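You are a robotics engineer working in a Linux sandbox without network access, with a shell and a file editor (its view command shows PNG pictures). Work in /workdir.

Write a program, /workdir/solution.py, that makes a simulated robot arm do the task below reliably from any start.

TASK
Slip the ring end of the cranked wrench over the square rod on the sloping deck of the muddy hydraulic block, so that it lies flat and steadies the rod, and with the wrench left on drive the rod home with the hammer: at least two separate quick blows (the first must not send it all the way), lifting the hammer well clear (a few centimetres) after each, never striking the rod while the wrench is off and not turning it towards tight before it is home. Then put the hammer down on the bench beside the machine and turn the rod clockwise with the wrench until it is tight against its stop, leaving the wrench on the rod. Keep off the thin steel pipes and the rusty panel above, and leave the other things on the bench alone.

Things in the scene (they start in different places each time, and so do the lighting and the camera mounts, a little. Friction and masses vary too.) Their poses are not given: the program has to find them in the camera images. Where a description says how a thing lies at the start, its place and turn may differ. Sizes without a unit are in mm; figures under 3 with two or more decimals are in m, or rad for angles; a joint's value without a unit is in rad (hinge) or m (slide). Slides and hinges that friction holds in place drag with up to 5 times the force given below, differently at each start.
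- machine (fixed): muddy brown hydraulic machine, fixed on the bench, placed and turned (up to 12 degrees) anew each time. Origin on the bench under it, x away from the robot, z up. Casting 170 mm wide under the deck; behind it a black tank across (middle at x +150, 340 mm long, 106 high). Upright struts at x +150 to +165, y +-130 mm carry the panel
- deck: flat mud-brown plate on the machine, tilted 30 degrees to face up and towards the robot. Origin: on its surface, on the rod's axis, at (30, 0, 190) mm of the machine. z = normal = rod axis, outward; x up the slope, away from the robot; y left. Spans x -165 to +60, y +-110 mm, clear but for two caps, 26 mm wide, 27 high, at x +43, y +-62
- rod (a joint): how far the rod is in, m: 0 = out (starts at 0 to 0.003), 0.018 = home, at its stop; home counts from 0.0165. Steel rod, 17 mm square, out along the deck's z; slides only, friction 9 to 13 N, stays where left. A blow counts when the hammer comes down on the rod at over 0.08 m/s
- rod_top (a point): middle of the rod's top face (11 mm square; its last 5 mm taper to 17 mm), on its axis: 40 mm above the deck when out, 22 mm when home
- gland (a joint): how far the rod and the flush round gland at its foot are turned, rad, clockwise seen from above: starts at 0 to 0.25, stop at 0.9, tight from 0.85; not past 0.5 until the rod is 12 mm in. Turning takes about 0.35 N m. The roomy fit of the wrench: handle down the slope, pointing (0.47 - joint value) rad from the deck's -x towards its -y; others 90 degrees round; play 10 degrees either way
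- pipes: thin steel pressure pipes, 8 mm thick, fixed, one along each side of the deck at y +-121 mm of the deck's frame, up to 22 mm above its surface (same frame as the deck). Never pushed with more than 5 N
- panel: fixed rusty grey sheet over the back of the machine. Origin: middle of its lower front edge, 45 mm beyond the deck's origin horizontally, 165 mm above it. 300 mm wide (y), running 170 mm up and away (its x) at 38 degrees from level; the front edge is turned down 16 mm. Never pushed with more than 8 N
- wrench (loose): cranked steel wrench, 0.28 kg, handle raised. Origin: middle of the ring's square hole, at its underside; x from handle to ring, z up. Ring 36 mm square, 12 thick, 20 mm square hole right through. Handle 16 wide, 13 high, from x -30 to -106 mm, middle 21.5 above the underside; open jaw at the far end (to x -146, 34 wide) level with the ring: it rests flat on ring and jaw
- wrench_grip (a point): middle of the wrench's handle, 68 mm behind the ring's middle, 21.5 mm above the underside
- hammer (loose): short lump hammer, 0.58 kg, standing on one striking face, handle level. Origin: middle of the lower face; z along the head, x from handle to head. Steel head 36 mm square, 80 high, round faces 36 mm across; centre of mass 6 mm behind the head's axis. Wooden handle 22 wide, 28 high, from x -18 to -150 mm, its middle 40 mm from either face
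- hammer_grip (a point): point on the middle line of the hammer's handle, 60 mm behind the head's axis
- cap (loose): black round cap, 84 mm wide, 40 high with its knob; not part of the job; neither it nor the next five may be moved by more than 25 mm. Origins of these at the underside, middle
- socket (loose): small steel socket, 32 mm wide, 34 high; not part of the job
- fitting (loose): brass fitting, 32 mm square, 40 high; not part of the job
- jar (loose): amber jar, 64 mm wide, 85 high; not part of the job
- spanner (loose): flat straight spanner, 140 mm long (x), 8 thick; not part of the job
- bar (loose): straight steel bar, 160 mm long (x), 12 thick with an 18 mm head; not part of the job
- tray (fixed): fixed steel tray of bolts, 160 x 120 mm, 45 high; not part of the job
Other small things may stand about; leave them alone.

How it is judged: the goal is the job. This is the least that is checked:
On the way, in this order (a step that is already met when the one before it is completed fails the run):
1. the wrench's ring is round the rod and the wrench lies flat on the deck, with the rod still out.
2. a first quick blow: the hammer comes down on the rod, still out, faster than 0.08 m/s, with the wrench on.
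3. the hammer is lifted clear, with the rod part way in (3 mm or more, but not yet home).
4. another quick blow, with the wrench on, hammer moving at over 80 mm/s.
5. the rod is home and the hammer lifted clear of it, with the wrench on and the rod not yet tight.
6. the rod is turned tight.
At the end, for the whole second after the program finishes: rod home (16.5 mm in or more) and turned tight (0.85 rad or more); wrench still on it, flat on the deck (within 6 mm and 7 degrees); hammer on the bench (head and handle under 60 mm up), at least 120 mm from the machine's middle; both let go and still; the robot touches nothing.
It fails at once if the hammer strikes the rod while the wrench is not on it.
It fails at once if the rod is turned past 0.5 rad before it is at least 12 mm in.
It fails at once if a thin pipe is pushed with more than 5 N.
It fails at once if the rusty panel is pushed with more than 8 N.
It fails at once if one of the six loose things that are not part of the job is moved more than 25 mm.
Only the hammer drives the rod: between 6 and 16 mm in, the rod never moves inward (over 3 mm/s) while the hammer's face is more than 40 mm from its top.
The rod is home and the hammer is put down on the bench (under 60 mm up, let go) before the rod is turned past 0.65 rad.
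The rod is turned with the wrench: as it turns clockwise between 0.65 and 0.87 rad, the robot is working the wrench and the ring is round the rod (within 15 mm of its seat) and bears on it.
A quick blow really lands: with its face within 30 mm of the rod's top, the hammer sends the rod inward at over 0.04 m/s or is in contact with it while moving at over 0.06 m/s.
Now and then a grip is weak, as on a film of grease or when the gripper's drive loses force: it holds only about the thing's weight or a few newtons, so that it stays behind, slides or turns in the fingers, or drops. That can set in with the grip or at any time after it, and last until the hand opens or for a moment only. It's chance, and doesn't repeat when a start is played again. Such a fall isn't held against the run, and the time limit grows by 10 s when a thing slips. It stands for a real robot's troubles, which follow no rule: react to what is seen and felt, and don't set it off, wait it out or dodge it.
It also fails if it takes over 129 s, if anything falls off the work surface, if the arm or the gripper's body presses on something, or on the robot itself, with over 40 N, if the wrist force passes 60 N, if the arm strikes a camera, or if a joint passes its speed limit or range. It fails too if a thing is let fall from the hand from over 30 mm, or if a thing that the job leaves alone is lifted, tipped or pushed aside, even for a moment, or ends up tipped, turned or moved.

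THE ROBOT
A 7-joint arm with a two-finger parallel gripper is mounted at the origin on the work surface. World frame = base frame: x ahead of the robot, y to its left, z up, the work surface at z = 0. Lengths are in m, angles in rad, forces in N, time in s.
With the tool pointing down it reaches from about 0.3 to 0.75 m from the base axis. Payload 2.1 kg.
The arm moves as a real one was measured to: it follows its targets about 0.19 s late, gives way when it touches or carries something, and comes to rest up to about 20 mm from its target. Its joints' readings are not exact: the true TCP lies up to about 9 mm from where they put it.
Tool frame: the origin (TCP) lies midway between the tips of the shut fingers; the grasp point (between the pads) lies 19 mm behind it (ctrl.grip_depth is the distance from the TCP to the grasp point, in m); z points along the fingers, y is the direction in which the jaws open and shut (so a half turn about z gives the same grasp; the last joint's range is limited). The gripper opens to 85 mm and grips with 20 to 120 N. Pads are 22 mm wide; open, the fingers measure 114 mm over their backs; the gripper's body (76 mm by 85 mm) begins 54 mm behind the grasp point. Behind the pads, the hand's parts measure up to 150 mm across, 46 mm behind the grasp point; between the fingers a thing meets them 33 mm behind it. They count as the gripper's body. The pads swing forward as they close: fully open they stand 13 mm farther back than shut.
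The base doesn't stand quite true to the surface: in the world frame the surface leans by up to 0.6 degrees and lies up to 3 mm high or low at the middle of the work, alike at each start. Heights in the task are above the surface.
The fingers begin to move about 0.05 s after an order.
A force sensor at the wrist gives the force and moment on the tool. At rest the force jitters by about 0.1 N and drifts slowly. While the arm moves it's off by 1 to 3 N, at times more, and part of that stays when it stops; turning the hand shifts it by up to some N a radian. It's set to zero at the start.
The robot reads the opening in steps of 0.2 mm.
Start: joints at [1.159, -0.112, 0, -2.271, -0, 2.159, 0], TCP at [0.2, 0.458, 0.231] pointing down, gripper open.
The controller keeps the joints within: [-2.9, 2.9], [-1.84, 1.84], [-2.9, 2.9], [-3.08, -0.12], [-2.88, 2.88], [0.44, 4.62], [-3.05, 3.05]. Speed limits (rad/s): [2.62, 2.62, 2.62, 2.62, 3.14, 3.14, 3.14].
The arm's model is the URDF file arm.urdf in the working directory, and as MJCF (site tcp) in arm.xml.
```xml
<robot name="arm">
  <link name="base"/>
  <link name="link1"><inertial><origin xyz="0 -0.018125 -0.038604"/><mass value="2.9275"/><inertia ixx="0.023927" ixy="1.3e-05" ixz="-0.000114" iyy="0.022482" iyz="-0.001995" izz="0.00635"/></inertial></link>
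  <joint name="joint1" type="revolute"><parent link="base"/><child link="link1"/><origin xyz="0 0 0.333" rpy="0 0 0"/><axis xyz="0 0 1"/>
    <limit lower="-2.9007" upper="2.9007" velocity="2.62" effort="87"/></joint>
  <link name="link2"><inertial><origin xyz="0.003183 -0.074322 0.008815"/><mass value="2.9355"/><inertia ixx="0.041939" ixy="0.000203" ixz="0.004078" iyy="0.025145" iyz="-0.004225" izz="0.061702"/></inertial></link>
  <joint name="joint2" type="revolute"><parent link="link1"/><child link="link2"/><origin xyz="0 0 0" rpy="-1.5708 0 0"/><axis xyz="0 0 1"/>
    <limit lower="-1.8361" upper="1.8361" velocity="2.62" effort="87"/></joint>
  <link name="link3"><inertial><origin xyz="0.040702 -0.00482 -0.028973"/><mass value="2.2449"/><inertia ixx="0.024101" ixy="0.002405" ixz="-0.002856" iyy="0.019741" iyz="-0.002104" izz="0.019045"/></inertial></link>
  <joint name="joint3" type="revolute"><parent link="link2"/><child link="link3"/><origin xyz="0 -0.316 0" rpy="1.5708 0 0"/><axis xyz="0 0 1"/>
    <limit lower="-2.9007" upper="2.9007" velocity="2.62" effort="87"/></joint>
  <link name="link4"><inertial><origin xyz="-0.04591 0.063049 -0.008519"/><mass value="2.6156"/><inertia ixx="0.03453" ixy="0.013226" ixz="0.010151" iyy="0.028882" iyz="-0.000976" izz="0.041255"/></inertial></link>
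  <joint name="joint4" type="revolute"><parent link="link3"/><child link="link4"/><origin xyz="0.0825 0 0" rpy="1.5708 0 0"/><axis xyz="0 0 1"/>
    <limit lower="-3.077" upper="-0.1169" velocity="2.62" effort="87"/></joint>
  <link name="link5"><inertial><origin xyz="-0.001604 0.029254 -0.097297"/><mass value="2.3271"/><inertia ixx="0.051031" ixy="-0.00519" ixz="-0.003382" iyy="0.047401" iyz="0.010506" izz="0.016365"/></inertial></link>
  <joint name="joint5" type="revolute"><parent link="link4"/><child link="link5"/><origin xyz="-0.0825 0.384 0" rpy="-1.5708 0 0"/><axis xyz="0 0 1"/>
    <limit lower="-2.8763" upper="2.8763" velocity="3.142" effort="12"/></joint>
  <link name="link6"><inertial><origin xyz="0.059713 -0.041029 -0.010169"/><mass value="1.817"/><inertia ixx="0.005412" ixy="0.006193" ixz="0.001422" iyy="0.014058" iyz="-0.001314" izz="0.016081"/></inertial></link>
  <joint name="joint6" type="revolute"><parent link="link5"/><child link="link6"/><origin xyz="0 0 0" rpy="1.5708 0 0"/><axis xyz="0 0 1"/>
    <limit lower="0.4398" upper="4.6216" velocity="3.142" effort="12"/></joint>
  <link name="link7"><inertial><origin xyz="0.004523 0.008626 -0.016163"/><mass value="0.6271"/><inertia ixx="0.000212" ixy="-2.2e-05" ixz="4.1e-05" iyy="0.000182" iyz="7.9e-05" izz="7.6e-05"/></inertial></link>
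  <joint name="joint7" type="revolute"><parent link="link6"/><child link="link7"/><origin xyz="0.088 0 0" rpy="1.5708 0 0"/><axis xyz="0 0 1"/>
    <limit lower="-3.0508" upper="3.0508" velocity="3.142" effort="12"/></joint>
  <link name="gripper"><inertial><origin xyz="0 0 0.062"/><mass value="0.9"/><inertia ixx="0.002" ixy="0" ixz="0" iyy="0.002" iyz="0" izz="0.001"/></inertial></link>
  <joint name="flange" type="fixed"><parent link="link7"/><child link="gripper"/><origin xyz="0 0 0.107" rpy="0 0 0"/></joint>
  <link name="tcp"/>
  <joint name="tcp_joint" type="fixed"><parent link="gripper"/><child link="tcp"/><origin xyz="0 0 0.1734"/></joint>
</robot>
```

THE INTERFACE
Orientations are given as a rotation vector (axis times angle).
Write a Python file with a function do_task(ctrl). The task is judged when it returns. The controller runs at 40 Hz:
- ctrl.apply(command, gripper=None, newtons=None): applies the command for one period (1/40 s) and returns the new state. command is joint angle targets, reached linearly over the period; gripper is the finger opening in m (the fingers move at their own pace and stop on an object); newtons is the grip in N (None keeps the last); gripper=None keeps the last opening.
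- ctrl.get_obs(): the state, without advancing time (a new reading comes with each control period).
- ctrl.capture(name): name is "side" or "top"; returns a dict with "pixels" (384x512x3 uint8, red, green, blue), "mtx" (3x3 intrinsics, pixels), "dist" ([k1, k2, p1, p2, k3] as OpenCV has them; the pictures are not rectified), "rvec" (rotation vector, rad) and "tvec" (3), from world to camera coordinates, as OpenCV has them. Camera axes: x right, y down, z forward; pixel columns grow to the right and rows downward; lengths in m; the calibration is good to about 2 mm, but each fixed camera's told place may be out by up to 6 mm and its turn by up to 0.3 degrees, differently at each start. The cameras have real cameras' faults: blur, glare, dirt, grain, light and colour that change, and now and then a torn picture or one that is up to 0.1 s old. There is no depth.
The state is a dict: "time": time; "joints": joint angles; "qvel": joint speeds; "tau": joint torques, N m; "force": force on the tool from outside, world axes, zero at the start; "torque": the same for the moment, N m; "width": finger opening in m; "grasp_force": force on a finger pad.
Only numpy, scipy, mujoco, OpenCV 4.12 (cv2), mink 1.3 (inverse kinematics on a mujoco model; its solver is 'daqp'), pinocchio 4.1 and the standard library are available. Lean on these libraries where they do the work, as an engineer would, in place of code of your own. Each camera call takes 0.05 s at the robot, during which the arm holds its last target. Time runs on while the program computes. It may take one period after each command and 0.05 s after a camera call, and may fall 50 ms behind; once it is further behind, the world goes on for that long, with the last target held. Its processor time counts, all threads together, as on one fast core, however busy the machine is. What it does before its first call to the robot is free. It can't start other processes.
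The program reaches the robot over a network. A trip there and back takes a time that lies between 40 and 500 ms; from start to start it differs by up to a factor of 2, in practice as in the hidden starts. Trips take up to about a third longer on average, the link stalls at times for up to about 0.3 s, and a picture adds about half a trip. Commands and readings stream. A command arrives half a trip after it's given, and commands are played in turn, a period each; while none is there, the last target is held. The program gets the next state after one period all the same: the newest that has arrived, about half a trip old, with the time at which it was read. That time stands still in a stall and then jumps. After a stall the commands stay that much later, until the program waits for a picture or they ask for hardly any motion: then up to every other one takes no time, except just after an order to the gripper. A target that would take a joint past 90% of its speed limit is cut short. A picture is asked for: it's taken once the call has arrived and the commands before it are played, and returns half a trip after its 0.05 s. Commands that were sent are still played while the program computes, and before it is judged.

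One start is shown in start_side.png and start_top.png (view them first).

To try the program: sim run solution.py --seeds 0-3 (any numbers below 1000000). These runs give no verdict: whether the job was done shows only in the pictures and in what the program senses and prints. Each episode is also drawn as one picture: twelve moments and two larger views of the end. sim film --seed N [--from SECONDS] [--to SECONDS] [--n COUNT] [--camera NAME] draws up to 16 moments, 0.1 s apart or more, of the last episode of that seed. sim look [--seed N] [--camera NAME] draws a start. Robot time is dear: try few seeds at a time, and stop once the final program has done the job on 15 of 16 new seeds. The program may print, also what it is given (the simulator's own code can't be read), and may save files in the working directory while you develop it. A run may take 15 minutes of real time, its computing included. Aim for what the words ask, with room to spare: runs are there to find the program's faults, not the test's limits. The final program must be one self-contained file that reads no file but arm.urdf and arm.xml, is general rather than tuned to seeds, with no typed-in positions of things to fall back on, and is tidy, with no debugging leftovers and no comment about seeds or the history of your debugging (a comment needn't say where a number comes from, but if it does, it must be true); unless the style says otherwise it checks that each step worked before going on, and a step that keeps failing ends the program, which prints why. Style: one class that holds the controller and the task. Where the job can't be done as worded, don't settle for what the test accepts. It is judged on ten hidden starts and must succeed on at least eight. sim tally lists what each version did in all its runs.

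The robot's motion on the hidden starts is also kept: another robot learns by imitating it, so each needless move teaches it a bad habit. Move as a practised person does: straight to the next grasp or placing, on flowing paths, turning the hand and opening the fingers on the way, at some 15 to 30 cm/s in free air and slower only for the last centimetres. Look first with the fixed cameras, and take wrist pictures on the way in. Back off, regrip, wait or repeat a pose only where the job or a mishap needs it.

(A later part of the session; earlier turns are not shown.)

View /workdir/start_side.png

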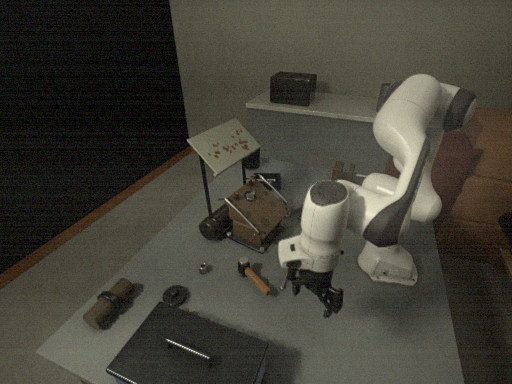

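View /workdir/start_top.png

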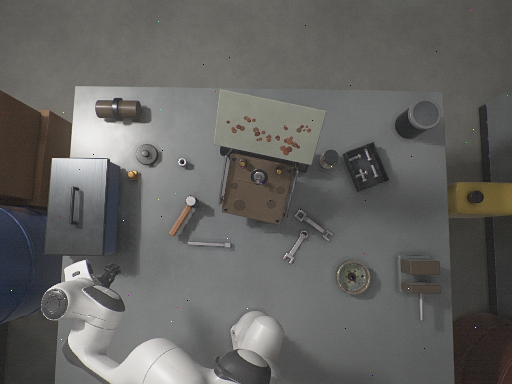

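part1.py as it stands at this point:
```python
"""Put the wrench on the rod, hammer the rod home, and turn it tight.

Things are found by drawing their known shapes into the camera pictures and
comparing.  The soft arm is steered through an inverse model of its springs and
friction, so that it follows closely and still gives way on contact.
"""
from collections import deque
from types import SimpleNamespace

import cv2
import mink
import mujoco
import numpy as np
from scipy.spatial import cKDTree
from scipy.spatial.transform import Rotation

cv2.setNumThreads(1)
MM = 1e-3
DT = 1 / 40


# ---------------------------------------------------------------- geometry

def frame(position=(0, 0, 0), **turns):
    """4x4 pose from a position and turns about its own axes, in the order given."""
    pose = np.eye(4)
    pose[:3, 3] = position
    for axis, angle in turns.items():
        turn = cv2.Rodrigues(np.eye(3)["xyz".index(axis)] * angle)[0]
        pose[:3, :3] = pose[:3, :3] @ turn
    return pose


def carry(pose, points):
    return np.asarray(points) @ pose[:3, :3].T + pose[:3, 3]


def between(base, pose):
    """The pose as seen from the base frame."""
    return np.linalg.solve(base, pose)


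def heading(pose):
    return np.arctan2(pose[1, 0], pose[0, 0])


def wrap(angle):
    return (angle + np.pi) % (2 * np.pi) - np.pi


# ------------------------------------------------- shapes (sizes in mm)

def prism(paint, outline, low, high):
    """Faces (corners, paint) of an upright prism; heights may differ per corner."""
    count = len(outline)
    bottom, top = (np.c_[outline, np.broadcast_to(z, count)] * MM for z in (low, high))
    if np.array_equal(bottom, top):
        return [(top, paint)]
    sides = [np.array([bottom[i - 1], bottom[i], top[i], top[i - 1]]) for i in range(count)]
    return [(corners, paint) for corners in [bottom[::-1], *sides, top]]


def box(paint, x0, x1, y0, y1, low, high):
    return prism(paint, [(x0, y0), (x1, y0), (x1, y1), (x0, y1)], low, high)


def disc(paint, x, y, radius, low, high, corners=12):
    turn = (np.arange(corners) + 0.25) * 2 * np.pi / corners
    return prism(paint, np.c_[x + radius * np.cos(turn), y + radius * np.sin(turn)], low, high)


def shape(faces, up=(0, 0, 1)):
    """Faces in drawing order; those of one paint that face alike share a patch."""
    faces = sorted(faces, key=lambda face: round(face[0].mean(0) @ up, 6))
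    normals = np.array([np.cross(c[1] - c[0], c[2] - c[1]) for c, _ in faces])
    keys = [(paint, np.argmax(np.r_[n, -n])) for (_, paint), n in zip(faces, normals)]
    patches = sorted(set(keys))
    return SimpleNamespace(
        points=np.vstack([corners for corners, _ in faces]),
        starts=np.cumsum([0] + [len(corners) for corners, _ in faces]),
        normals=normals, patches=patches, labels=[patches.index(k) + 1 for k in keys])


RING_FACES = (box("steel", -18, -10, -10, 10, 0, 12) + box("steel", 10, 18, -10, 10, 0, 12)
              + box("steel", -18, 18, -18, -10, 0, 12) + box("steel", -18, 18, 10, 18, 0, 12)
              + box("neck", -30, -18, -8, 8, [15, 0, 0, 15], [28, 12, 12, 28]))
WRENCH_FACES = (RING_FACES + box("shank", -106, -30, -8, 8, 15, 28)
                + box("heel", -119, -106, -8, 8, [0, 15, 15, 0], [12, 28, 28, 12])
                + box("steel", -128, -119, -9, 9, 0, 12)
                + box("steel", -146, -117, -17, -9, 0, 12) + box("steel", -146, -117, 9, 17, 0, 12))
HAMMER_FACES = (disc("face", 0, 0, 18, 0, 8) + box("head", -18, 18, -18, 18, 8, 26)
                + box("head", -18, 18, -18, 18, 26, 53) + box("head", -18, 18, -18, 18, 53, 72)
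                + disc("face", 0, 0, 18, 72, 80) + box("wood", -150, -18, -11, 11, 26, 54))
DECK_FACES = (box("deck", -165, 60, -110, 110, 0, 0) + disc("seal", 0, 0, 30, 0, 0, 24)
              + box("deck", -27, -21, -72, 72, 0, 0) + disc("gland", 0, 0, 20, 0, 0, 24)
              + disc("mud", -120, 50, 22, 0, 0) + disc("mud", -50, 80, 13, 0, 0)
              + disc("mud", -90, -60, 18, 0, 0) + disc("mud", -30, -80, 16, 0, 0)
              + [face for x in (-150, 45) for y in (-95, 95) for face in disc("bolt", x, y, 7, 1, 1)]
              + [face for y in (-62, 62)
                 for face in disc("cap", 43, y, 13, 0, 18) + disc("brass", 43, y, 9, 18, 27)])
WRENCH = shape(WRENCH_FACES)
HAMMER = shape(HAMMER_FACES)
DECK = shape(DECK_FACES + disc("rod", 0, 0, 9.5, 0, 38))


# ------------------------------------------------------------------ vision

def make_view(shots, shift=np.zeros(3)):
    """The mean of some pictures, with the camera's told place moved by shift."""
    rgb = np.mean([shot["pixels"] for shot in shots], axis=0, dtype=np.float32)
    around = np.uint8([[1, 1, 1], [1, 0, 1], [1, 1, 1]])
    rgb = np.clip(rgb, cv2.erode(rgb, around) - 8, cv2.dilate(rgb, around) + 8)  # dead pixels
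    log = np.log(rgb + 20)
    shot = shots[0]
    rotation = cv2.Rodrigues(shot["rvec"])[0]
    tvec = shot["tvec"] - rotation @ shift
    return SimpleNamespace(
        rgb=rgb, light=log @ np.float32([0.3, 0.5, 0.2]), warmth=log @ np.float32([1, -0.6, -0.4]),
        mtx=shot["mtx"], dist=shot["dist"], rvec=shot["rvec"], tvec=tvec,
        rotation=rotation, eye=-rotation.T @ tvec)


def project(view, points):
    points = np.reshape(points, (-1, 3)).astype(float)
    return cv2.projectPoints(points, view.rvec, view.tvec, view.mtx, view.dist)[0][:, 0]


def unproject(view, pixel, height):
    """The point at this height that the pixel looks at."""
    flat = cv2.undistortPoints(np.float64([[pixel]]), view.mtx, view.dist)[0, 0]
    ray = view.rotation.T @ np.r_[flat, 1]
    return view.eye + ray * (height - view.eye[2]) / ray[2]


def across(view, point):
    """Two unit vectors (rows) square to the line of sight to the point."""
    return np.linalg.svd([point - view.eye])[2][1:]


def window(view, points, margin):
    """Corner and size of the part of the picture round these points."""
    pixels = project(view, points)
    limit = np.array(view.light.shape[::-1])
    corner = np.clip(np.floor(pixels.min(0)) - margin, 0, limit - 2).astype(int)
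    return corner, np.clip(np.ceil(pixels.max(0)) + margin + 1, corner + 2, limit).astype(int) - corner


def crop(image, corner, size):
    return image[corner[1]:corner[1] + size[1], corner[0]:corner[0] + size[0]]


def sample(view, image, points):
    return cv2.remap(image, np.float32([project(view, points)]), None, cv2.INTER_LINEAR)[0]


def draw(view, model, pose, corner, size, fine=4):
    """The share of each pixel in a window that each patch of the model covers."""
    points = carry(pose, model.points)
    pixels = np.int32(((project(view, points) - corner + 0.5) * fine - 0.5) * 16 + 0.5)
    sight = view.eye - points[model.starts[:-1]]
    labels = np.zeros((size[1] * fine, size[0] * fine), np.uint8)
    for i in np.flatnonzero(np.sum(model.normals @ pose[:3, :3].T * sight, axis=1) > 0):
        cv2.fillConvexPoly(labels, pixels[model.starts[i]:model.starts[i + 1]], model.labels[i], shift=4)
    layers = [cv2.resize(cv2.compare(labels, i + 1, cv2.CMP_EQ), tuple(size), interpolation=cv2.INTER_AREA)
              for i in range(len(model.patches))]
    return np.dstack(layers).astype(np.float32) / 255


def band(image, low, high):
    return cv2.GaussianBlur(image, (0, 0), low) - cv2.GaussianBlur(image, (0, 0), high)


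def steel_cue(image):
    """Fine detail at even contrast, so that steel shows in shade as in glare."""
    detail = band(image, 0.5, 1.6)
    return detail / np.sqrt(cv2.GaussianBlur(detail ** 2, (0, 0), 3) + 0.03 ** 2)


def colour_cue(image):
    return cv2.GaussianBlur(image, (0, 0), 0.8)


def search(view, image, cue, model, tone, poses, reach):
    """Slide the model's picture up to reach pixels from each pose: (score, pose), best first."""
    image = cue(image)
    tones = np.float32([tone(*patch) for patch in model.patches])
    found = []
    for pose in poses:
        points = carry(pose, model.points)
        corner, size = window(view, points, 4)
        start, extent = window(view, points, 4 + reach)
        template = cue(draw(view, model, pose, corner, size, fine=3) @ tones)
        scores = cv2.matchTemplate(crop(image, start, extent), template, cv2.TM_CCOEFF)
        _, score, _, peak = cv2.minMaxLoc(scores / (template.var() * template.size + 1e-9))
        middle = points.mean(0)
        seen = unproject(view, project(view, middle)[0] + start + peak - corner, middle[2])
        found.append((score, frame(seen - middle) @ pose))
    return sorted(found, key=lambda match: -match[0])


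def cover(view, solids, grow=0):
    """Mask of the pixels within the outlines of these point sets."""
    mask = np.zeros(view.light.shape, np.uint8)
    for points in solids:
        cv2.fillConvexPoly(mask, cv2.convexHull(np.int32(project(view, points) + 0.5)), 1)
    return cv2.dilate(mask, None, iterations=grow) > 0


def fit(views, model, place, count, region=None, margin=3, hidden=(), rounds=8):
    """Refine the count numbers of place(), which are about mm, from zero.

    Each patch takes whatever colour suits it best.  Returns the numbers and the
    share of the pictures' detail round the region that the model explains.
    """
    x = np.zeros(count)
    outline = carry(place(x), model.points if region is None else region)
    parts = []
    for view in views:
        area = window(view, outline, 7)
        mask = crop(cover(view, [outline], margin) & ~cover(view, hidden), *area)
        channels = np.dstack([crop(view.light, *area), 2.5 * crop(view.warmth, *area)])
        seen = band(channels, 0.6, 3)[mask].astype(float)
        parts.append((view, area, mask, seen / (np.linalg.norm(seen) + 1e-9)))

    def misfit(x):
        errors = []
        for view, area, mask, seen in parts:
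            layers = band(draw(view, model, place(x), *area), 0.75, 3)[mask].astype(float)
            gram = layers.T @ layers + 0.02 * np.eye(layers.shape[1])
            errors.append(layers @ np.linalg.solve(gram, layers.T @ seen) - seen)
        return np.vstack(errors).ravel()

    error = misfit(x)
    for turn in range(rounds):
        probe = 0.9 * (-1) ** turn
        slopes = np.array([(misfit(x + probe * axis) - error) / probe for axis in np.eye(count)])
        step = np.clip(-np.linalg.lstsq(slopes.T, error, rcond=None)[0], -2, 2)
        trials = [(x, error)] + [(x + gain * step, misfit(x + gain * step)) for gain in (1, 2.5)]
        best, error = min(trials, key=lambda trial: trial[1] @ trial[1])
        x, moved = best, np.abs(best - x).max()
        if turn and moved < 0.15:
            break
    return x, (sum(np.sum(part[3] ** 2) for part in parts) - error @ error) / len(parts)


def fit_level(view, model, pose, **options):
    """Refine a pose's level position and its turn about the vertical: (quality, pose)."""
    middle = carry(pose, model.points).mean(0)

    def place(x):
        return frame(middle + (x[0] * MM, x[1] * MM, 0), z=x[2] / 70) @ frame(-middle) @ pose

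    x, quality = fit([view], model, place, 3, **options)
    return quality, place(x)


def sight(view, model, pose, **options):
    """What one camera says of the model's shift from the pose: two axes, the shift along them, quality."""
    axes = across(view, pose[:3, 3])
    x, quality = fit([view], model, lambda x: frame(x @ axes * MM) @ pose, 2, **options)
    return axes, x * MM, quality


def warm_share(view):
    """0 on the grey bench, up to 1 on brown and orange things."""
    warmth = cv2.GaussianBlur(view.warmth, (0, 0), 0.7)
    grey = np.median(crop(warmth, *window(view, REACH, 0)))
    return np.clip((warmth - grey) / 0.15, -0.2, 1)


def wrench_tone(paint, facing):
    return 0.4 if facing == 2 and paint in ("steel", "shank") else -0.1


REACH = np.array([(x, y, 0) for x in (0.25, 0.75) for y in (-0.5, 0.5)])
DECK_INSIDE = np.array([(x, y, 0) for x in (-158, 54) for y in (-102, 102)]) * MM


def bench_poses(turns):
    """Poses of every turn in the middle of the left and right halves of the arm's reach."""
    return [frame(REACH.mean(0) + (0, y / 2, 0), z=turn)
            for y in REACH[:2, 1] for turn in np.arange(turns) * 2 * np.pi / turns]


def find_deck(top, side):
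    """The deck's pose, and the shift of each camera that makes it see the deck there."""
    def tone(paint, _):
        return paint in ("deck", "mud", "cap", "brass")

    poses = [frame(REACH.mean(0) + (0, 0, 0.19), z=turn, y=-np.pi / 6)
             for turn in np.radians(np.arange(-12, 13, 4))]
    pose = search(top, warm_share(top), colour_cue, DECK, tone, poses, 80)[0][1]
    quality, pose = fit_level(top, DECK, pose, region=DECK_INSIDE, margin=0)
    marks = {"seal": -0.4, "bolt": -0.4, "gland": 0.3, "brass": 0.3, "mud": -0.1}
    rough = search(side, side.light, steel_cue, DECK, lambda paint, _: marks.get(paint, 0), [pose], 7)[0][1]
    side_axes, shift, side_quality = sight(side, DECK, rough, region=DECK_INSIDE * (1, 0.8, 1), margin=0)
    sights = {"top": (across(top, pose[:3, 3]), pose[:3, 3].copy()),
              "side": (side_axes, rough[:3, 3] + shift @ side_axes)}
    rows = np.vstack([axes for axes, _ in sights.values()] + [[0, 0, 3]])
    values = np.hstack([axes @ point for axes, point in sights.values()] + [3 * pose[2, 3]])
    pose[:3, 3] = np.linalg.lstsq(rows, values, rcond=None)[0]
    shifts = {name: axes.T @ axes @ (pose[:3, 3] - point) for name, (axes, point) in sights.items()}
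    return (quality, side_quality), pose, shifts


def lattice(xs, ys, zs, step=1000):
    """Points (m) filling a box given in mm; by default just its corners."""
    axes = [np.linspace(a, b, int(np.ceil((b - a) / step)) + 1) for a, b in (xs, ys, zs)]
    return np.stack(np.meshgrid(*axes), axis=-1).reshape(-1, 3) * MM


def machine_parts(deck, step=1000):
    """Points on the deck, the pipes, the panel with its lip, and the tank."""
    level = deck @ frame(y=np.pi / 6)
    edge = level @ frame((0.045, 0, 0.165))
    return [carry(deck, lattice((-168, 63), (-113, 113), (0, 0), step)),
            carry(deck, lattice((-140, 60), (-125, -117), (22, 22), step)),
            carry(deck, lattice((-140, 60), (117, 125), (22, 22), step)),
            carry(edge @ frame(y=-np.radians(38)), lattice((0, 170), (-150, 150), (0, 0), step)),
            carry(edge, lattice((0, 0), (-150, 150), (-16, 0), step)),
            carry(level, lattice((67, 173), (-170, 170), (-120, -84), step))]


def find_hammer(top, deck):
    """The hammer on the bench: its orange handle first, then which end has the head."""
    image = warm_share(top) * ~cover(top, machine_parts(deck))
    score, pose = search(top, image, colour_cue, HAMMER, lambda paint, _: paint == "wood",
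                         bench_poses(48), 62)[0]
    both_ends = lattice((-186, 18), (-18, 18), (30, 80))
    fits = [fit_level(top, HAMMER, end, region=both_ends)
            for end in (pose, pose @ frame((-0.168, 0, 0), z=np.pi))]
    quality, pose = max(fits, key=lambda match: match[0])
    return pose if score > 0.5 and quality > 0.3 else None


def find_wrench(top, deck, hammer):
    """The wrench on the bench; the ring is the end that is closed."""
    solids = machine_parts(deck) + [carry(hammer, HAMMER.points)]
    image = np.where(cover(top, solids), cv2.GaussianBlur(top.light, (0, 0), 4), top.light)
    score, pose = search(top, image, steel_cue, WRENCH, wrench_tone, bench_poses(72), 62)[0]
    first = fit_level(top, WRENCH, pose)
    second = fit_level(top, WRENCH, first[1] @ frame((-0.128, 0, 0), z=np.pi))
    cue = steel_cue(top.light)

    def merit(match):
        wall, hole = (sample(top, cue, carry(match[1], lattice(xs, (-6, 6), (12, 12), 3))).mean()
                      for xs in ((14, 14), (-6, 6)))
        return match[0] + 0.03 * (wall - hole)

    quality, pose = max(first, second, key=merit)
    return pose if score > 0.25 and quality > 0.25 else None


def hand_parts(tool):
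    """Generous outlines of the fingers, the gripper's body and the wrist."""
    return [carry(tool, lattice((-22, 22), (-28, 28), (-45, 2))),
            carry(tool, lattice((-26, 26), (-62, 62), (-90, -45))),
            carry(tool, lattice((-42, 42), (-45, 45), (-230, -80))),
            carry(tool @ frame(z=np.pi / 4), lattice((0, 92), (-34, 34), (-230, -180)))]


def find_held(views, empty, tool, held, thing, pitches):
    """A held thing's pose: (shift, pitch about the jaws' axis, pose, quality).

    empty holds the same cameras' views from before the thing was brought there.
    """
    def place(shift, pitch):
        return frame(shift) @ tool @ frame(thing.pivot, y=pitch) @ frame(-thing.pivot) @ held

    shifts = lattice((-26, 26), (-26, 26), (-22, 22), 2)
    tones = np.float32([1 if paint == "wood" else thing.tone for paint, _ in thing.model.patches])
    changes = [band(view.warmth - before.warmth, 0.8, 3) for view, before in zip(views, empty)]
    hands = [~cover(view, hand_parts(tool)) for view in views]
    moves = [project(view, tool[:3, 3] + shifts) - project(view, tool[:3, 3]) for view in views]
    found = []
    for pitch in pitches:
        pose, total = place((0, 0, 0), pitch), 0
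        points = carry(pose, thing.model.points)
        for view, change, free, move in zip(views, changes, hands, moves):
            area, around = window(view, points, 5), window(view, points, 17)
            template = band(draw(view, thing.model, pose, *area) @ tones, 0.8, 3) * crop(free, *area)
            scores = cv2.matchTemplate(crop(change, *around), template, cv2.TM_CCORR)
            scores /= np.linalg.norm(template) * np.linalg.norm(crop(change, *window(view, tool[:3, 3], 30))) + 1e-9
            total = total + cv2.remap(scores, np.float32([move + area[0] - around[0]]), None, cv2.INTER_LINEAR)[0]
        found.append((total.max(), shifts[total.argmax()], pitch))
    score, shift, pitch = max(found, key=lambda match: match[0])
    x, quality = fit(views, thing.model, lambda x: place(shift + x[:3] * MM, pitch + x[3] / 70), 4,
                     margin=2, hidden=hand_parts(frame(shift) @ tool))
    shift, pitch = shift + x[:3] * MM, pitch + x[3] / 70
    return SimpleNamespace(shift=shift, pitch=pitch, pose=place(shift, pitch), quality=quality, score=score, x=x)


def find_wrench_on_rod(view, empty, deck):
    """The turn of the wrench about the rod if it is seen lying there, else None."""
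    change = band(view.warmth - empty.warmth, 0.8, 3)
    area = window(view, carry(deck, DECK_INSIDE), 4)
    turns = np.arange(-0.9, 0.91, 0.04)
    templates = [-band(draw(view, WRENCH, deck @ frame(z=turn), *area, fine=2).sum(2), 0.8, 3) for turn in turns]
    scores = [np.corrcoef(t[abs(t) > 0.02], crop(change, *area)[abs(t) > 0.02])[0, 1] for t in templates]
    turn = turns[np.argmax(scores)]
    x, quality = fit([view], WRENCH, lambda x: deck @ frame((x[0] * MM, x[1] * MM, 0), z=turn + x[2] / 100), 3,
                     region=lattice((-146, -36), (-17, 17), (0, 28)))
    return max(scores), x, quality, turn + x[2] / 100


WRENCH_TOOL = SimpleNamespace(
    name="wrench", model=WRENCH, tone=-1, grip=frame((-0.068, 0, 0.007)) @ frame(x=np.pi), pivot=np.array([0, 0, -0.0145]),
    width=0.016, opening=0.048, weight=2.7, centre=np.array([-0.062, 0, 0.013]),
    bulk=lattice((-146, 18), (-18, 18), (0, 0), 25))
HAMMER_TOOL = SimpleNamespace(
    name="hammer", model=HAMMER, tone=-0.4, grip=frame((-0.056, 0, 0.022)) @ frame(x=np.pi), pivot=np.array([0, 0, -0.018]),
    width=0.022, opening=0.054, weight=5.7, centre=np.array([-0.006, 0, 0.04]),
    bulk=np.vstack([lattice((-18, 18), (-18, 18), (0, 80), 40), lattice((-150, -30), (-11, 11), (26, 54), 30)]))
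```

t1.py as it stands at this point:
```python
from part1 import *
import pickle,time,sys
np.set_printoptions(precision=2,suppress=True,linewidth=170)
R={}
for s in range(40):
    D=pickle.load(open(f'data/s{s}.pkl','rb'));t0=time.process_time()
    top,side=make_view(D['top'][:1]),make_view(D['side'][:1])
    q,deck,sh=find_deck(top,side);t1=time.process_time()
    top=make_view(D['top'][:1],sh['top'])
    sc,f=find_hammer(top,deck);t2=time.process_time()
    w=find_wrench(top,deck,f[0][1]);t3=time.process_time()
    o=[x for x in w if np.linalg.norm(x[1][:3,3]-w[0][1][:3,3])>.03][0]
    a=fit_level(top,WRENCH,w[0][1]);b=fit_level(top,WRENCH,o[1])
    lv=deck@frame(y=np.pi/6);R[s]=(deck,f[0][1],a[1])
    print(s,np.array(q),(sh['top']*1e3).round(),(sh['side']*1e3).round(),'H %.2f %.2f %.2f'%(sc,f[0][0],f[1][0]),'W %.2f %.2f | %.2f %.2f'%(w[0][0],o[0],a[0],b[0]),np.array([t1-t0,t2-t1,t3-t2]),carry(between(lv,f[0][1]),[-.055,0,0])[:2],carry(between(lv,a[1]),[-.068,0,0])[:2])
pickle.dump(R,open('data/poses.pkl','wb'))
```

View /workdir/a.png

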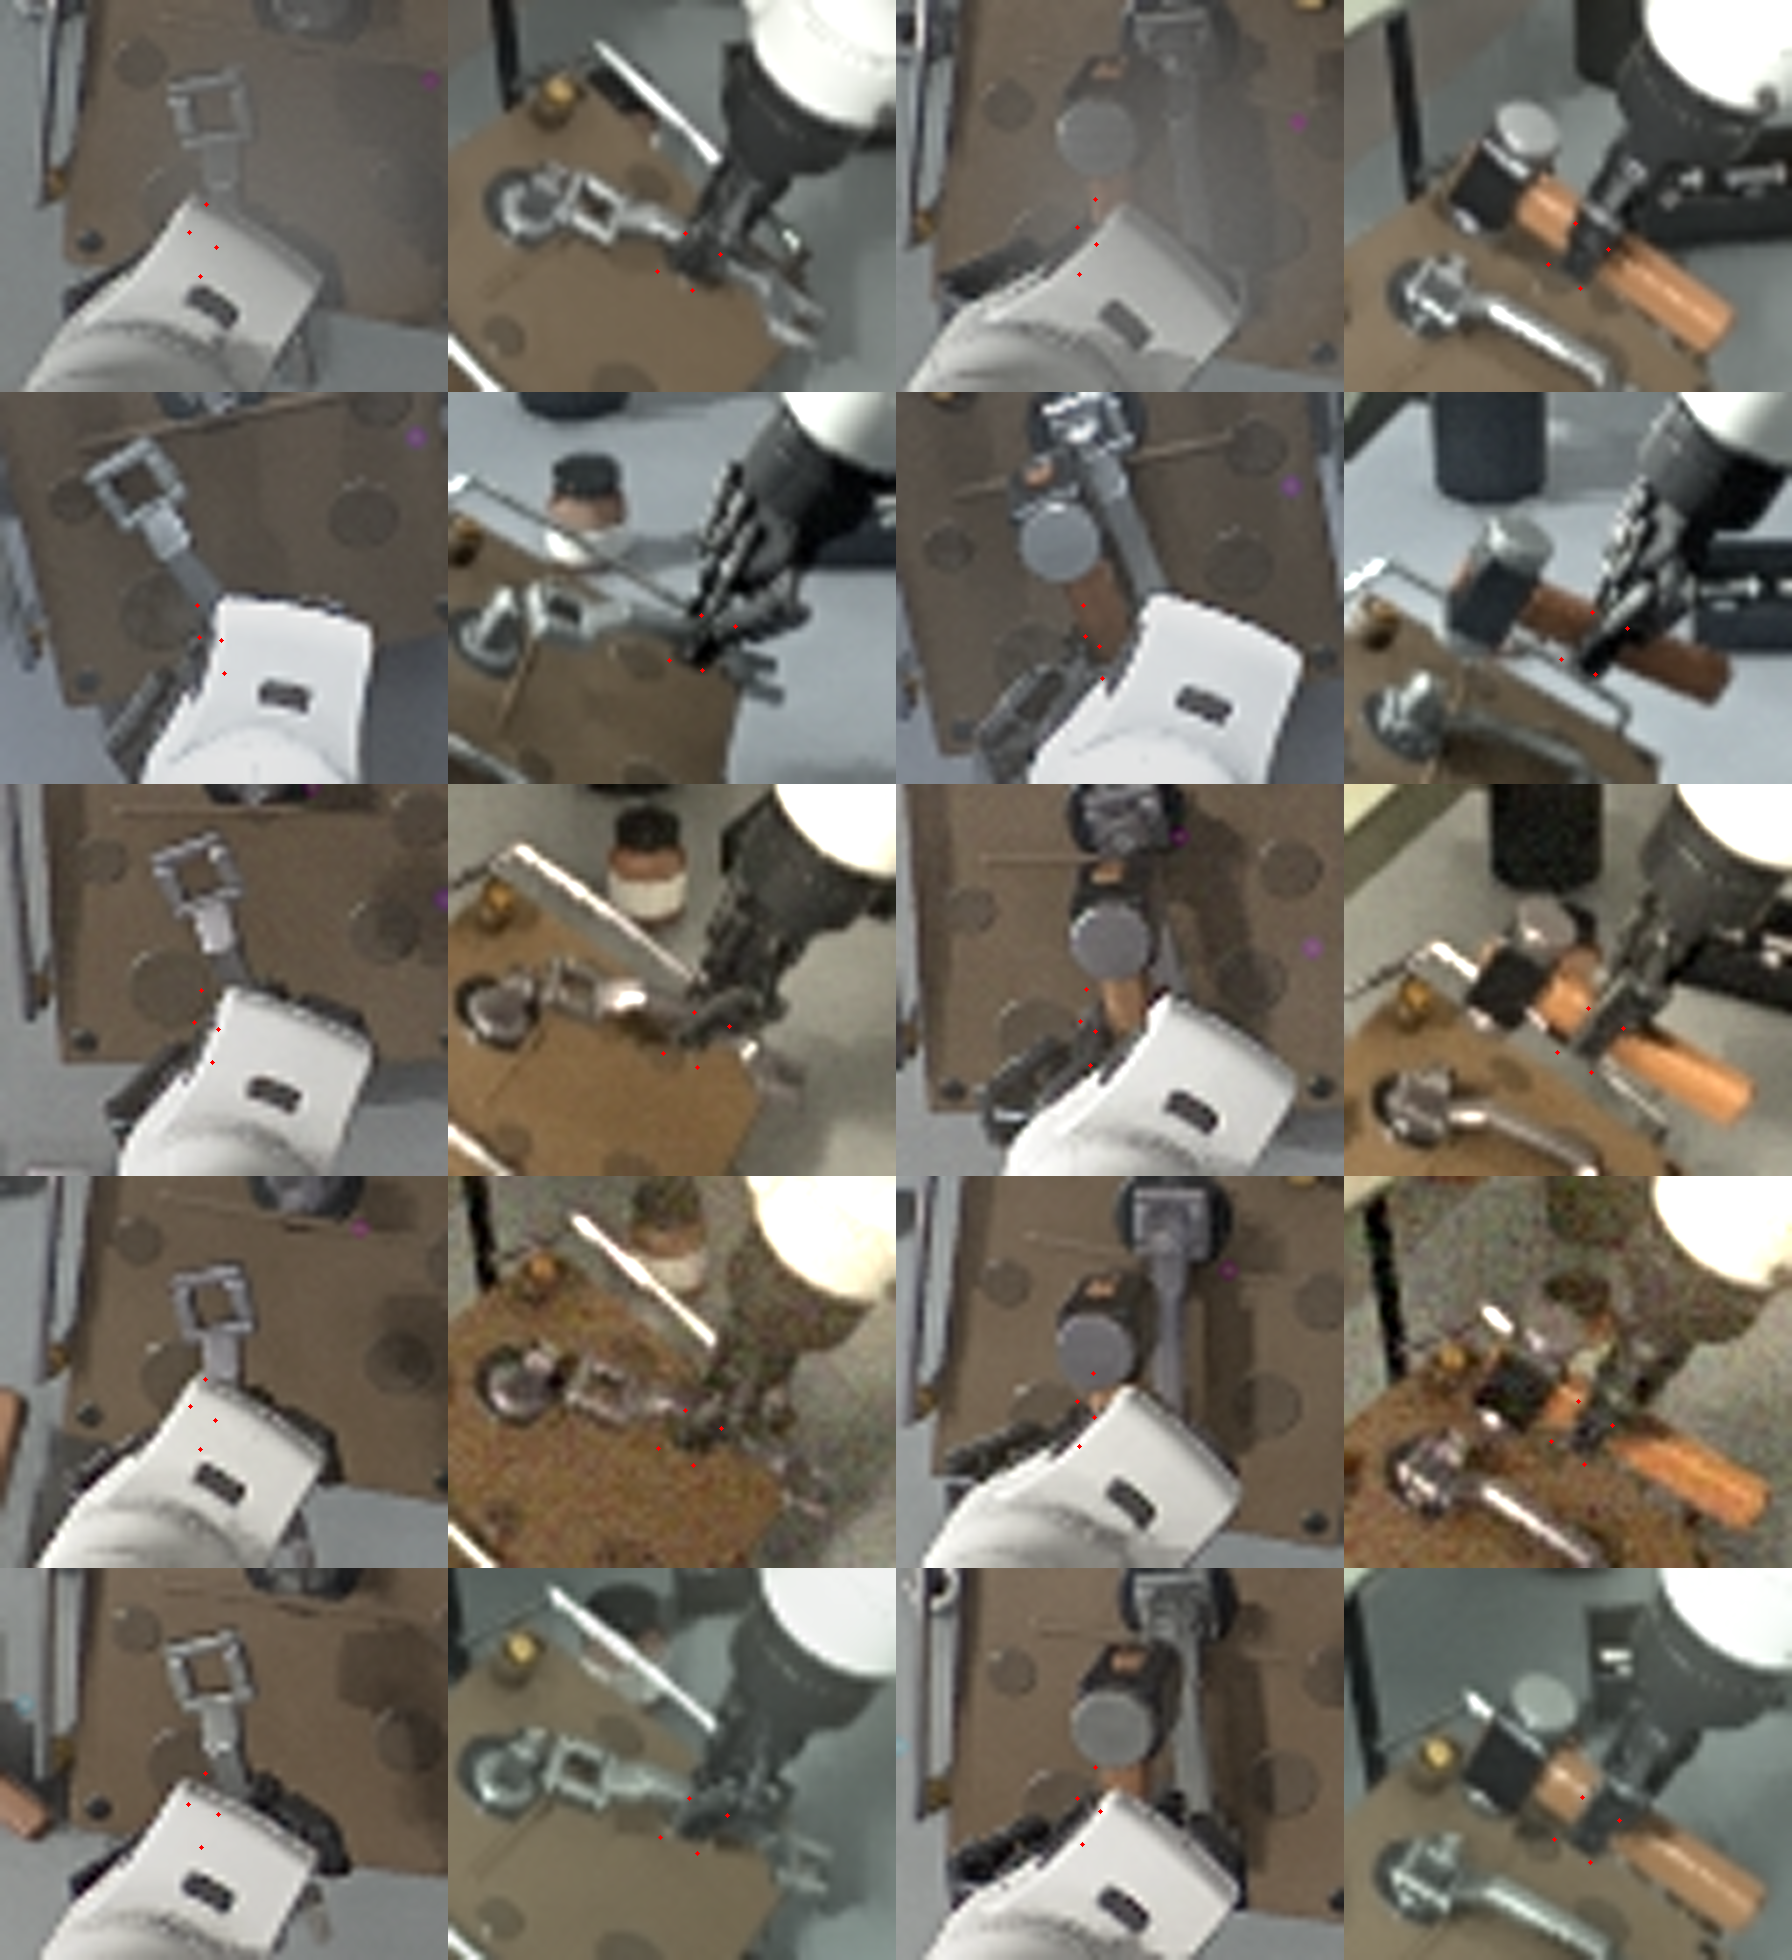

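```bash
cd /workdir; cat > t5.py <<'E'
exec(open('part1.py').read()+open('part2.py').read())
import pickle
from scipy.optimize import least_squares
np.set_printoptions(precision=1,suppress=True,linewidth=170)
def blob(v,p,r=10):
    c=project(v,p)[0].astype(int)-r;g=v.rgb.mean(2);cl=cv2.morphologyEx(g,cv2.MORPH_CLOSE,np.ones((9,9)));k=np.ones((13,13),np.uint8);k[1:-1,1:-1]=0
    d=crop(cl-g,c,(2*r+1,)*2);s=crop(cv2.erode(cv2.GaussianBlur(g,(0,0),1),cv2.circle(np.zeros((13,13),np.uint8),(6,6),6,1))-cv2.GaussianBlur(g,(0,0),1),c,(2*r+1,)*2)
    i,j=np.unravel_index(s.argmax(),s.shape);Y,X=np.mgrid[:2*r+1,:2*r+1];w=np.maximum(d-.3*d[i,j],0)*(np.hypot(X-j,Y-i)<6)
    return c+[(w*X).sum()/w.sum(),(w*Y).sum()/w.sum()],s.max()
O=[]
for s in range(8):
    L=pickle.load(open(f'data/A/r{s}.pkl','rb'));T0=L['steps'][0]['tool']
    for _,i,n in L['notes']:
        v=make_view([x[2] for x in L['shots'] if x[1]==i and x[0]=='top'][:1],L['shifts']['top']);O.append((s,n['name'],v,n['tool'],*blob(v,carry(n['tool'],(.048,.048,-.21)))))
    for k,nm in enumerate(('top','side')):
        v=make_view([L['shots'][k][2]],L['shifts'][nm]);O.append((s,'start'+nm,v,T0,*blob(v,carry(T0,(.048,.048,-.21)),7)))
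f=lambda x:np.array([(o[4]-project(o[2],carry(o[3],x))[0])*np.linalg.norm(o[2].eye-carry(o[3],x))/o[2].mtx[0,0]*1e3 for o in O])
r=least_squares(lambda x:f(x).ravel(),[.048,.048,-.21],loss='soft_l1',f_scale=5);print(r.x*1e3)
for o,e in zip(O,f(r.x)): print(o[0],o[1],e,round(o[5]),end='\n' if o[1]=='startside' else ' | ')
E
python t5.py
```

```text
[  41.3   36.8 -212.4]
0 wrench [-2.1  0.1] 36 | 0 hammer [-2.4  0.3] 16 | 0 starttop [-2.8 -1.8] 64 | 0 startside [-3.1 -1.7] 135
1 wrench [-5.6  3.3] 105 | 1 hammer [-5.1  3.9] 97 | 1 starttop [-3.9  2.7] 106 | 1 startside [-1.4  4.9] 110
2 wrench [-2.  -5.9] 70 | 2 starttop [-2.6 -6.8] 56 | 2 startside [-6.1  2.1] 141
3 wrench [ 3.4 -1.3] 64 | 3 hammer [ 3.4 -0.7] 62 | 3 starttop [ 4.9 -1.1] 51 | 3 startside [-1.3  1.6] 95
4 wrench [-2.3  3.4] 51 | 4 hammer [-2.2  4.1] 43 | 4 starttop [-0.9  0.2] 49 | 4 startside [-0.9 -1.9] 58
5 wrench [-0.5  1. ] 97 | 5 hammer [-0.8  1.3] 93 | 5 starttop [ 0.5 -2.1] 85 | 5 startside [ 1.1 -0.4] 93
6 wrench [0.7 0.2] 45 | 6 hammer [ 1.2 -0. ] 57 | 6 starttop [4.6 1.8] 48 | 6 startside [-0.5  1.1] 61
7 wrench [1.  1.3] 73 | 7 hammer [1.2 1.9] 42 | 7 starttop [4.1 0.6] 63 | 7 startside [0.4 0.2] 94
```

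```bash
cd /workdir; python - <<'E'
s=open('part1.py').read()
a=s.index('def fit(views');b=s.index('    error = misfit(x)')
s=s[:a]+'''def channels(view, area):
    return np.dstack([crop(view.light, *area), 2.5 * crop(view.warmth, *area)])


def backdrop(view, area):
    """What the camera saw in this area before the thing came, in today's light."""
    before = channels(view.empty, area)
    return before + np.median(channels(view, area) - before, axis=(0, 1))


def fit(views, model, place, count, region=None, margin=3, hidden=(), rounds=8):
    """Refine the count numbers of place(), which are about mm, from zero.

    Each patch takes whatever colour suits it best.  Returns the numbers and the
    share of the pictures' detail round the region that the model explains.
    """
    x = np.zeros(count)
    outline = carry(place(x), model.points if region is None else region)
    parts = []
    for view in views:
        area = window(view, outline, 7)
        mask = crop(cover(view, [outline], margin) & ~cover(view, hidden), *area)
        seen = band(channels(view, area), 0.6, 3)[mask].astype(float)
        parts.append((view, area, mask, seen, view.empty and backdrop(view, area)))

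    def misfit(x):
        errors = []
        for view, area, mask, seen, behind in parts:
            shares = draw(view, model, place(x), *area)
            layers, rest = band(shares, 0.75, 3)[mask].astype(float), seen
            if behind is not None:
                gaps = 1 - cv2.GaussianBlur(shares.sum(2), (0, 0), 0.5)
                rest = seen - band((behind - behind.mean((0, 1))) * gaps[..., None], 0.6, 3)[mask]
            gram = layers.T @ layers + 0.02 * np.eye(layers.shape[1])
            errors.append((layers @ np.linalg.solve(gram, layers.T @ rest) - rest) / (np.linalg.norm(seen) + 1e-9))
        return np.vstack(errors).ravel()

'''+s[b:]
s=s.replace("return x, (sum(np.sum(part[3] ** 2) for part in parts) - error @ error) / len(parts)","return x, (sum(part[2].any() for part in parts) - error @ error) / len(parts)")
s=s.replace("shift=np.zeros(3)):","shift=np.zeros(3), empty=None):").replace("eye=-rotation.T @ tvec)","eye=-rotation.T @ tvec, empty=empty)")
a=s.index('HAMMER_FACES =');b=s.index('DECK_FACES =')
s=s[:a]+'''HAMMER_FACES = (disc("face", 0, 0, 18, 0, 6) + disc("head", 0, 0, 17, 6, 14)
                + box("head", -18, 18, -18, 18, 14, 53) + box("head", -18, 18, -18, 18, 53, 66)
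                + disc("head", 0, 0, 17, 66, 74) + disc("face", 0, 0, 18, 74, 80)
                + box("wood", -150, -18, -11, 11, 26, 54) + box("wood", 18, 20, -7, 7, 30, 50))
'''+s[b:]
a=s.index('def find_held');b=s.index('def find_wrench_on_rod')
s=s[:a]+'''def evidence(view, model, pose, hidden, reach):
    """For each pixel shift of the model, how much of the change in the picture it explains."""
    points = carry(pose, model.points)
    area, around = window(view, points, 5), window(view, points, 5 + reach)
    change = band(channels(view, around) - channels(view.empty, around), 0.7, 3)
    power = np.sum(change ** 2, axis=2)
    change /= np.sqrt(cv2.GaussianBlur(power, (0, 0), 3) + 4 * np.median(power) + 1e-6)[..., None]
    layers = band(draw(view, model, pose, *area), 0.8, 3) * crop(~cover(view, hidden), *area)[..., None]
    layers = [layer for layer in cv2.split(layers) if np.sum(layer ** 2) > 0.3]
    if not layers:
        return np.zeros((1, 1), np.float32), (0, 0)
    flat = np.reshape(layers, (len(layers), -1))
    basis = np.linalg.solve(np.linalg.cholesky(flat @ flat.T + 0.3 * np.eye(len(flat))), flat)
    scores = sum(cv2.matchTemplate(channel, np.float32(row.reshape(layers[0].shape)), cv2.TM_CCORR) ** 2
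                 for row in basis for channel in cv2.split(change))
    return scores, area[0] - around[0]


def find_held(views, tool, held, thing, pitches):
    """Where a held thing is seen, allowing for a shift and for pitches about the jaws' axis."""
    def place(shift, pitch):
        return frame(shift) @ tool @ frame(thing.pivot, y=pitch) @ frame(-thing.pivot) @ held

    shifts = lattice((-26, 26), (-26, 26), (-20, 20), 2)
    moves = [project(view, tool[:3, 3] + shifts) - project(view, tool[:3, 3]) for view in views]
    found = []
    for pitch in pitches:
        total = 0
        for view, move in zip(views, moves):
            scores, origin = evidence(view, thing.model, place((0, 0, 0), pitch), hand_parts(tool), 12)
            total = total + cv2.remap(scores, np.float32([move + origin]), None, cv2.INTER_CUBIC)[0]
        found.append((total.max(), shifts[total.argmax()], pitch))
    score, shift, pitch = max(found, key=lambda match: match[0])
    x, quality = fit(views, thing.model, lambda x: place(shift + x[:3] * MM, pitch + x[3:].sum() / 70),
                     3 + (len(pitches) > 1), margin=2, hidden=hand_parts(tool))
    shift, pitch = shift + x[:3] * MM, pitch + x[3:].sum() / 70
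    return SimpleNamespace(shift=shift, pitch=pitch, pose=place(shift, pitch), quality=quality, score=score, x=x)


'''+s[b:]
open('part1.py','w').write(s)
E
cat > t6.py <<'E'
from part1 import *
import pickle,sys,time
np.set_printoptions(precision=1,suppress=True,linewidth=170)
for s in range(8):
    L=pickle.load(open(f'data/A/r{s}.pkl','rb'));S=[x[2] for x in L['shots']];D=L['deck']
    E={'top':make_view(S[0:3:2],L['shifts']['top']),'side':make_view(S[1:2],L['shifts']['side'])}
    for _,i,n in L['notes']:
        V=[make_view([x[2] for x in L['shots'] if x[1]==i and x[0]==k][:1],L['shifts'][k],E[k]) for k in E]
        T=WRENCH_TOOL if n['name']=='wrench' else HAMMER_TOOL
        for P in ([0],np.arange(-.3,.31,.15)):
            t0=time.process_time();r=find_held(V,n['tool'],n['held'],T,P);t=time.process_time()-t0
            h=between(n['tool'],r.pose);ex=''
            if T is WRENCH_TOOL:
                st=[x for x in L['steps'][i:] if x['width']>.02][0];j=[id(x) for x in L['steps']].index(id(st))
                ex=between(D,L['steps'][j-18]['tool']@h)[:3,3]*1e3
            print(s,n['name'],r.shift@n['tool'][:3,:3]*1e3,'p %.3f q %.2f s %.0f t %.2f'%(r.pitch,r.quality,r.score,t),r.x,ex)
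E
OMP_NUM_THREADS=1 python t6.py
```

```text
0 wrench [-10.   -7.7  -0.3] p 0.000 q 0.79 s 422 t 0.09 [ 0.4 -0.2  0.3] [ 1.5  0.1 -0.1]
0 wrench [-9.7 -7.6 -0.6] p -0.005 q 0.79 s 422 t 0.14 [ 0.6 -0.2  0.6 -0.4] [ 1.7  0.1 -0.3]
0 hammer [ 4.1 -7.1 -3.8] p 0.000 q 0.67 s 389 t 0.12 [ 0.2 -0.6 -3.3] 
0 hammer [ 5.2 -7.  -3.7] p 0.006 q 0.68 s 389 t 0.20 [ 1.2 -0.7 -2.7  0.4] 
1 wrench [ 12.1 -12.6  -1.5] p 0.000 q 0.78 s 398 t 0.12 [ 0.5 -1.3  0.9] [ 3.3 -2.1 10.9]
1 wrench [ 12.2 -12.6  -3.1] p -0.052 q 0.68 s 413 t 0.19 [ 1.8 -1.4 -5.7  6.9] [ 2.4 -2.4  8.9]
1 hammer [ 11.8 -15.3 -10. ] p 0.000 q 0.64 s 334 t 0.09 [ 0.2 -0.8 -0.7] 
1 hammer [  9.7 -15.4  -9. ] p -0.046 q 0.68 s 334 t 0.19 [-1.  -1.3 -2.6 -3.2] 
2 wrench [ 6.8 -5.8  4.1] p 0.000 q 0.80 s 329 t 0.08 [-0.9 -1.3 -1.3] [-0.   0.  -3.2]
2 wrench [ 7.  -5.7  5.3] p 0.031 q 0.82 s 329 t 0.18 [-0.2 -1.4 -2.3  2.2] [ 0.8  0.2 -2.3]
3 wrench [-0.7 -1.2  2.9] p 0.000 q 0.83 s 329 t 0.06 [0.5 0.9 1. ] [ 0.5  0.2 -4.1]
3 wrench [-0.8 -0.8  3.1] p 0.013 q 0.84 s 329 t 0.17 [0.6 0.5 0.7 0.9] [ 0.8 -0.  -3.4]
3 hammer [-2.7  2.6 -0.4] p 0.000 q 0.74 s 426 t 0.08 [-0.  -1.  -0.8] 
3 hammer [-2.6  2.7 -0.9] p 0.003 q 0.74 s 426 t 0.20 [-0.2 -1.2 -0.4  0.2] 
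4 wrench [-17.8  -7.6  -4.9] p 0.000 q 0.72 s 289 t 0.08 [-0.7  0.3  0.6] [ 1.5 -0.1  1. ]
4 wrench [-17.6  -7.7  -5. ] p 0.001 q 0.72 s 289 t 0.17 [-0.6  0.5  0.7  0. ] [1.7 0.1 1.2]
4 hammer [-11.9  -8.4 -11.2] p 0.000 q 0.60 s 386 t 0.08 [ 0.4 -0.7  1.2] 
4 hammer [-12.3  -9.1 -11.1] p -0.042 q 0.61 s 386 t 0.18 [ 0.2 -0.1  0.8 -3. ] 
5 wrench [-7.5 -5.5 -2.2] p 0.000 q 0.81 s 336 t 0.09 [ 1.4 -0.6  1.5] [ 1.4 -0.4 -0.3]
5 wrench [-7.5 -5.5 -2.3] p 0.002 q 0.82 s 359 t 0.24 [ -2.6   1.4   9.6 -10.4] [ 1.5 -0.4 -0.1]
5 hammer [-2.  -2.6  0.9] p 0.000 q 0.75 s 372 t 0.09 [ 2.6 -1.6 -2. ] 
5 hammer [-2.  -2.7 -0.2] p 0.005 q 0.75 s 372 t 0.17 [ 2.  -1.5 -1.   0.3] 
6 wrench [-9.4 -4.8 -7.7] p 0.000 q 0.69 s 193 t 0.09 [ 1.2 -0.   5.6] [3.  1.2 4.1]
6 wrench [-9.  -4.3 -3.3] p 0.085 q 0.76 s 209 t 0.25 [-0.2  1.5  8.  -4.6] [5.2 1.4 5.2]
6 hammer [ 31.3 -20.4 -20.1] p 0.000 q 0.53 s 77 t 0.17 [-11.7   0.3  27.7] 
6 hammer [ 9.5 17.4  6.2] p 0.351 q 0.59 s 125 t 0.24 [-11.3  -4.4   1.1   3.6] 
7 wrench [-6.3 -4.7 -1.1] p 0.000 q 0.83 s 438 t 0.08 [ 1.2 -1.  -0.8] [ 1.  -0.5  0.6]
7 wrench [-6.  -4.9 -2. ] p -0.015 q 0.84 s 438 t 0.16 [ 1.  -0.7  0.1 -1.1] [ 0.9 -0.3  0.4]
7 hammer [-4.3 -0.2  2.9] p 0.000 q 0.55 s 508 t 0.07 [ 1.6 -0.2  1.4] 
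7 hammer [-4.4  1.2  3.1] p 0.044 q 0.58 s 508 t 0.19 [ 1.7 -1.6  1.2  3.1]
```

```bash
cd /workdir; cat > t7.py <<'E'
exec(open('part1.py').read()+open('part2.py').read())
import pickle,itertools
np.set_printoptions(precision=2,suppress=True,linewidth=170)
def wrist(T):
    p=carry(T,(0,0,-.2804))-(0,0,.333);al=p@T[:3,2];return np.hypot(al,np.sqrt(p@p-al*al)-.088)
for s in (6,1,0):
    L=pickle.load(open(f'data/A/r{s}.pkl','rb'));Q=np.array([x['qd'] for x in L['steps']]);C=np.array([x['cmd'] for x in L['steps']]);V=np.array([x['qvel'] for x in L['steps']])
    print(Q.min(0),Q.max(0),C.min(0),abs(V).max(0),min(wrist(x['aim']) for x in L['steps']))
HAND=np.array([(0,s*y,z,r) for s in (1,-1) for y,z,r in ((33,-14,12),(42,-38,16),(55,-68,20))]+[(0,0,-100,43),(0,0,-125,41),(0,0,-150,41),(0,0,-180,45),(0,0,-215,48),(45,45,-200,32),(0,0,-280,62)])*MM
R=pickle.load(open('data/poses.pkl','rb'))
for s,(D,h,w) in R.items():
    K=cKDTree(np.vstack(machine_parts(D,10)))
    for T,p in ((HAMMER_TOOL,h),(WRENCH_TOOL,w)):
        c=lambda dx,l,r:(K.query(carry(p@T.grip@frame(T.pivot+(dx,0,0),x=r,y=l)@frame(-T.pivot),HAND[:,:3]))[0]-HAND[:,3]).min()*1e3
        if c(0,0,0)<30: print(s,T.name,'%.2f'%D[0,3],round(c(0,0,0)),'roll',[round(c(0,0,r)) for r in(-.2,.2)],'lean',[round(c(0,l,0)) for l in(-.4,-.2,.2,.4)],'dx',round(c(-.015,0,0)),'all',round(max(c(*a) for a in itertools.product((0,-.015),(-.2,0,.2),(-.2,0,.2)))))
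E
python t7.py
```

```text
[-0.75 -0.99 -0.79 -3.02 -1.02  2.12 -2.96] [ 1.16  0.73  0.   -1.65  0.23  2.98  0.16] [-0.96 -1.68 -2.25 -3.3  -2.24  2.09 -2.98] [1.19 1.09 1.96 1.26 2.73 0.71 2.02] 0.19040094220703477
[-0.51 -0.59 -0.   -2.9  -0.1   2.11 -1.8 ] [ 1.16  0.59  0.   -1.69  1.48  3.14  2.  ] [-0.53 -0.63 -0.   -2.91 -0.13  2.06 -1.83] [1.22 1.05 0.05 1.16 2.61 0.85 2.39] 0.2570432185710155
[-0.64 -0.65 -0.   -2.89 -0.83  2.16 -2.58] [ 1.16  0.36  0.   -2.27  0.05  2.97  1.73] [-0.67 -0.69 -0.   -2.91 -0.86  2.15 -2.62] [1.29 0.9  0.04 0.58 0.95 0.76 2.21] 0.2591337234389402
0 hammer 0.64 23 roll [15, 22] lean [8, 14, 33, 43] dx 37 all 47
1 hammer 0.58 19 roll [13, 27] lean [-29, -14, 35, 40] dx 32 all 50
2 hammer 0.59 -19 roll [-36, -3] lean [-24, -19, -7, 7] dx -10 all 13
10 hammer 0.52 23 roll [9, 34] lean [42, 36, -3, -31] dx 11 all 40
11 wrench 0.66 30 roll [18, 30] lean [48, 39, 22, 14] dx 21 all 39
14 hammer 0.58 27 roll [50, -1] lean [5, 23, 37, 55] dx 28 all 73
16 wrench 0.65 6 roll [16, -15] lean [1, 2, 16, 23] dx 11 all 35
29 wrench 0.66 22 roll [39, -8] lean [35, 29, 14, -5] dx 18 all 43
35 hammer 0.66 4 roll [-10, 0] lean [22, 12, 0, 0] dx 1 all 12
```

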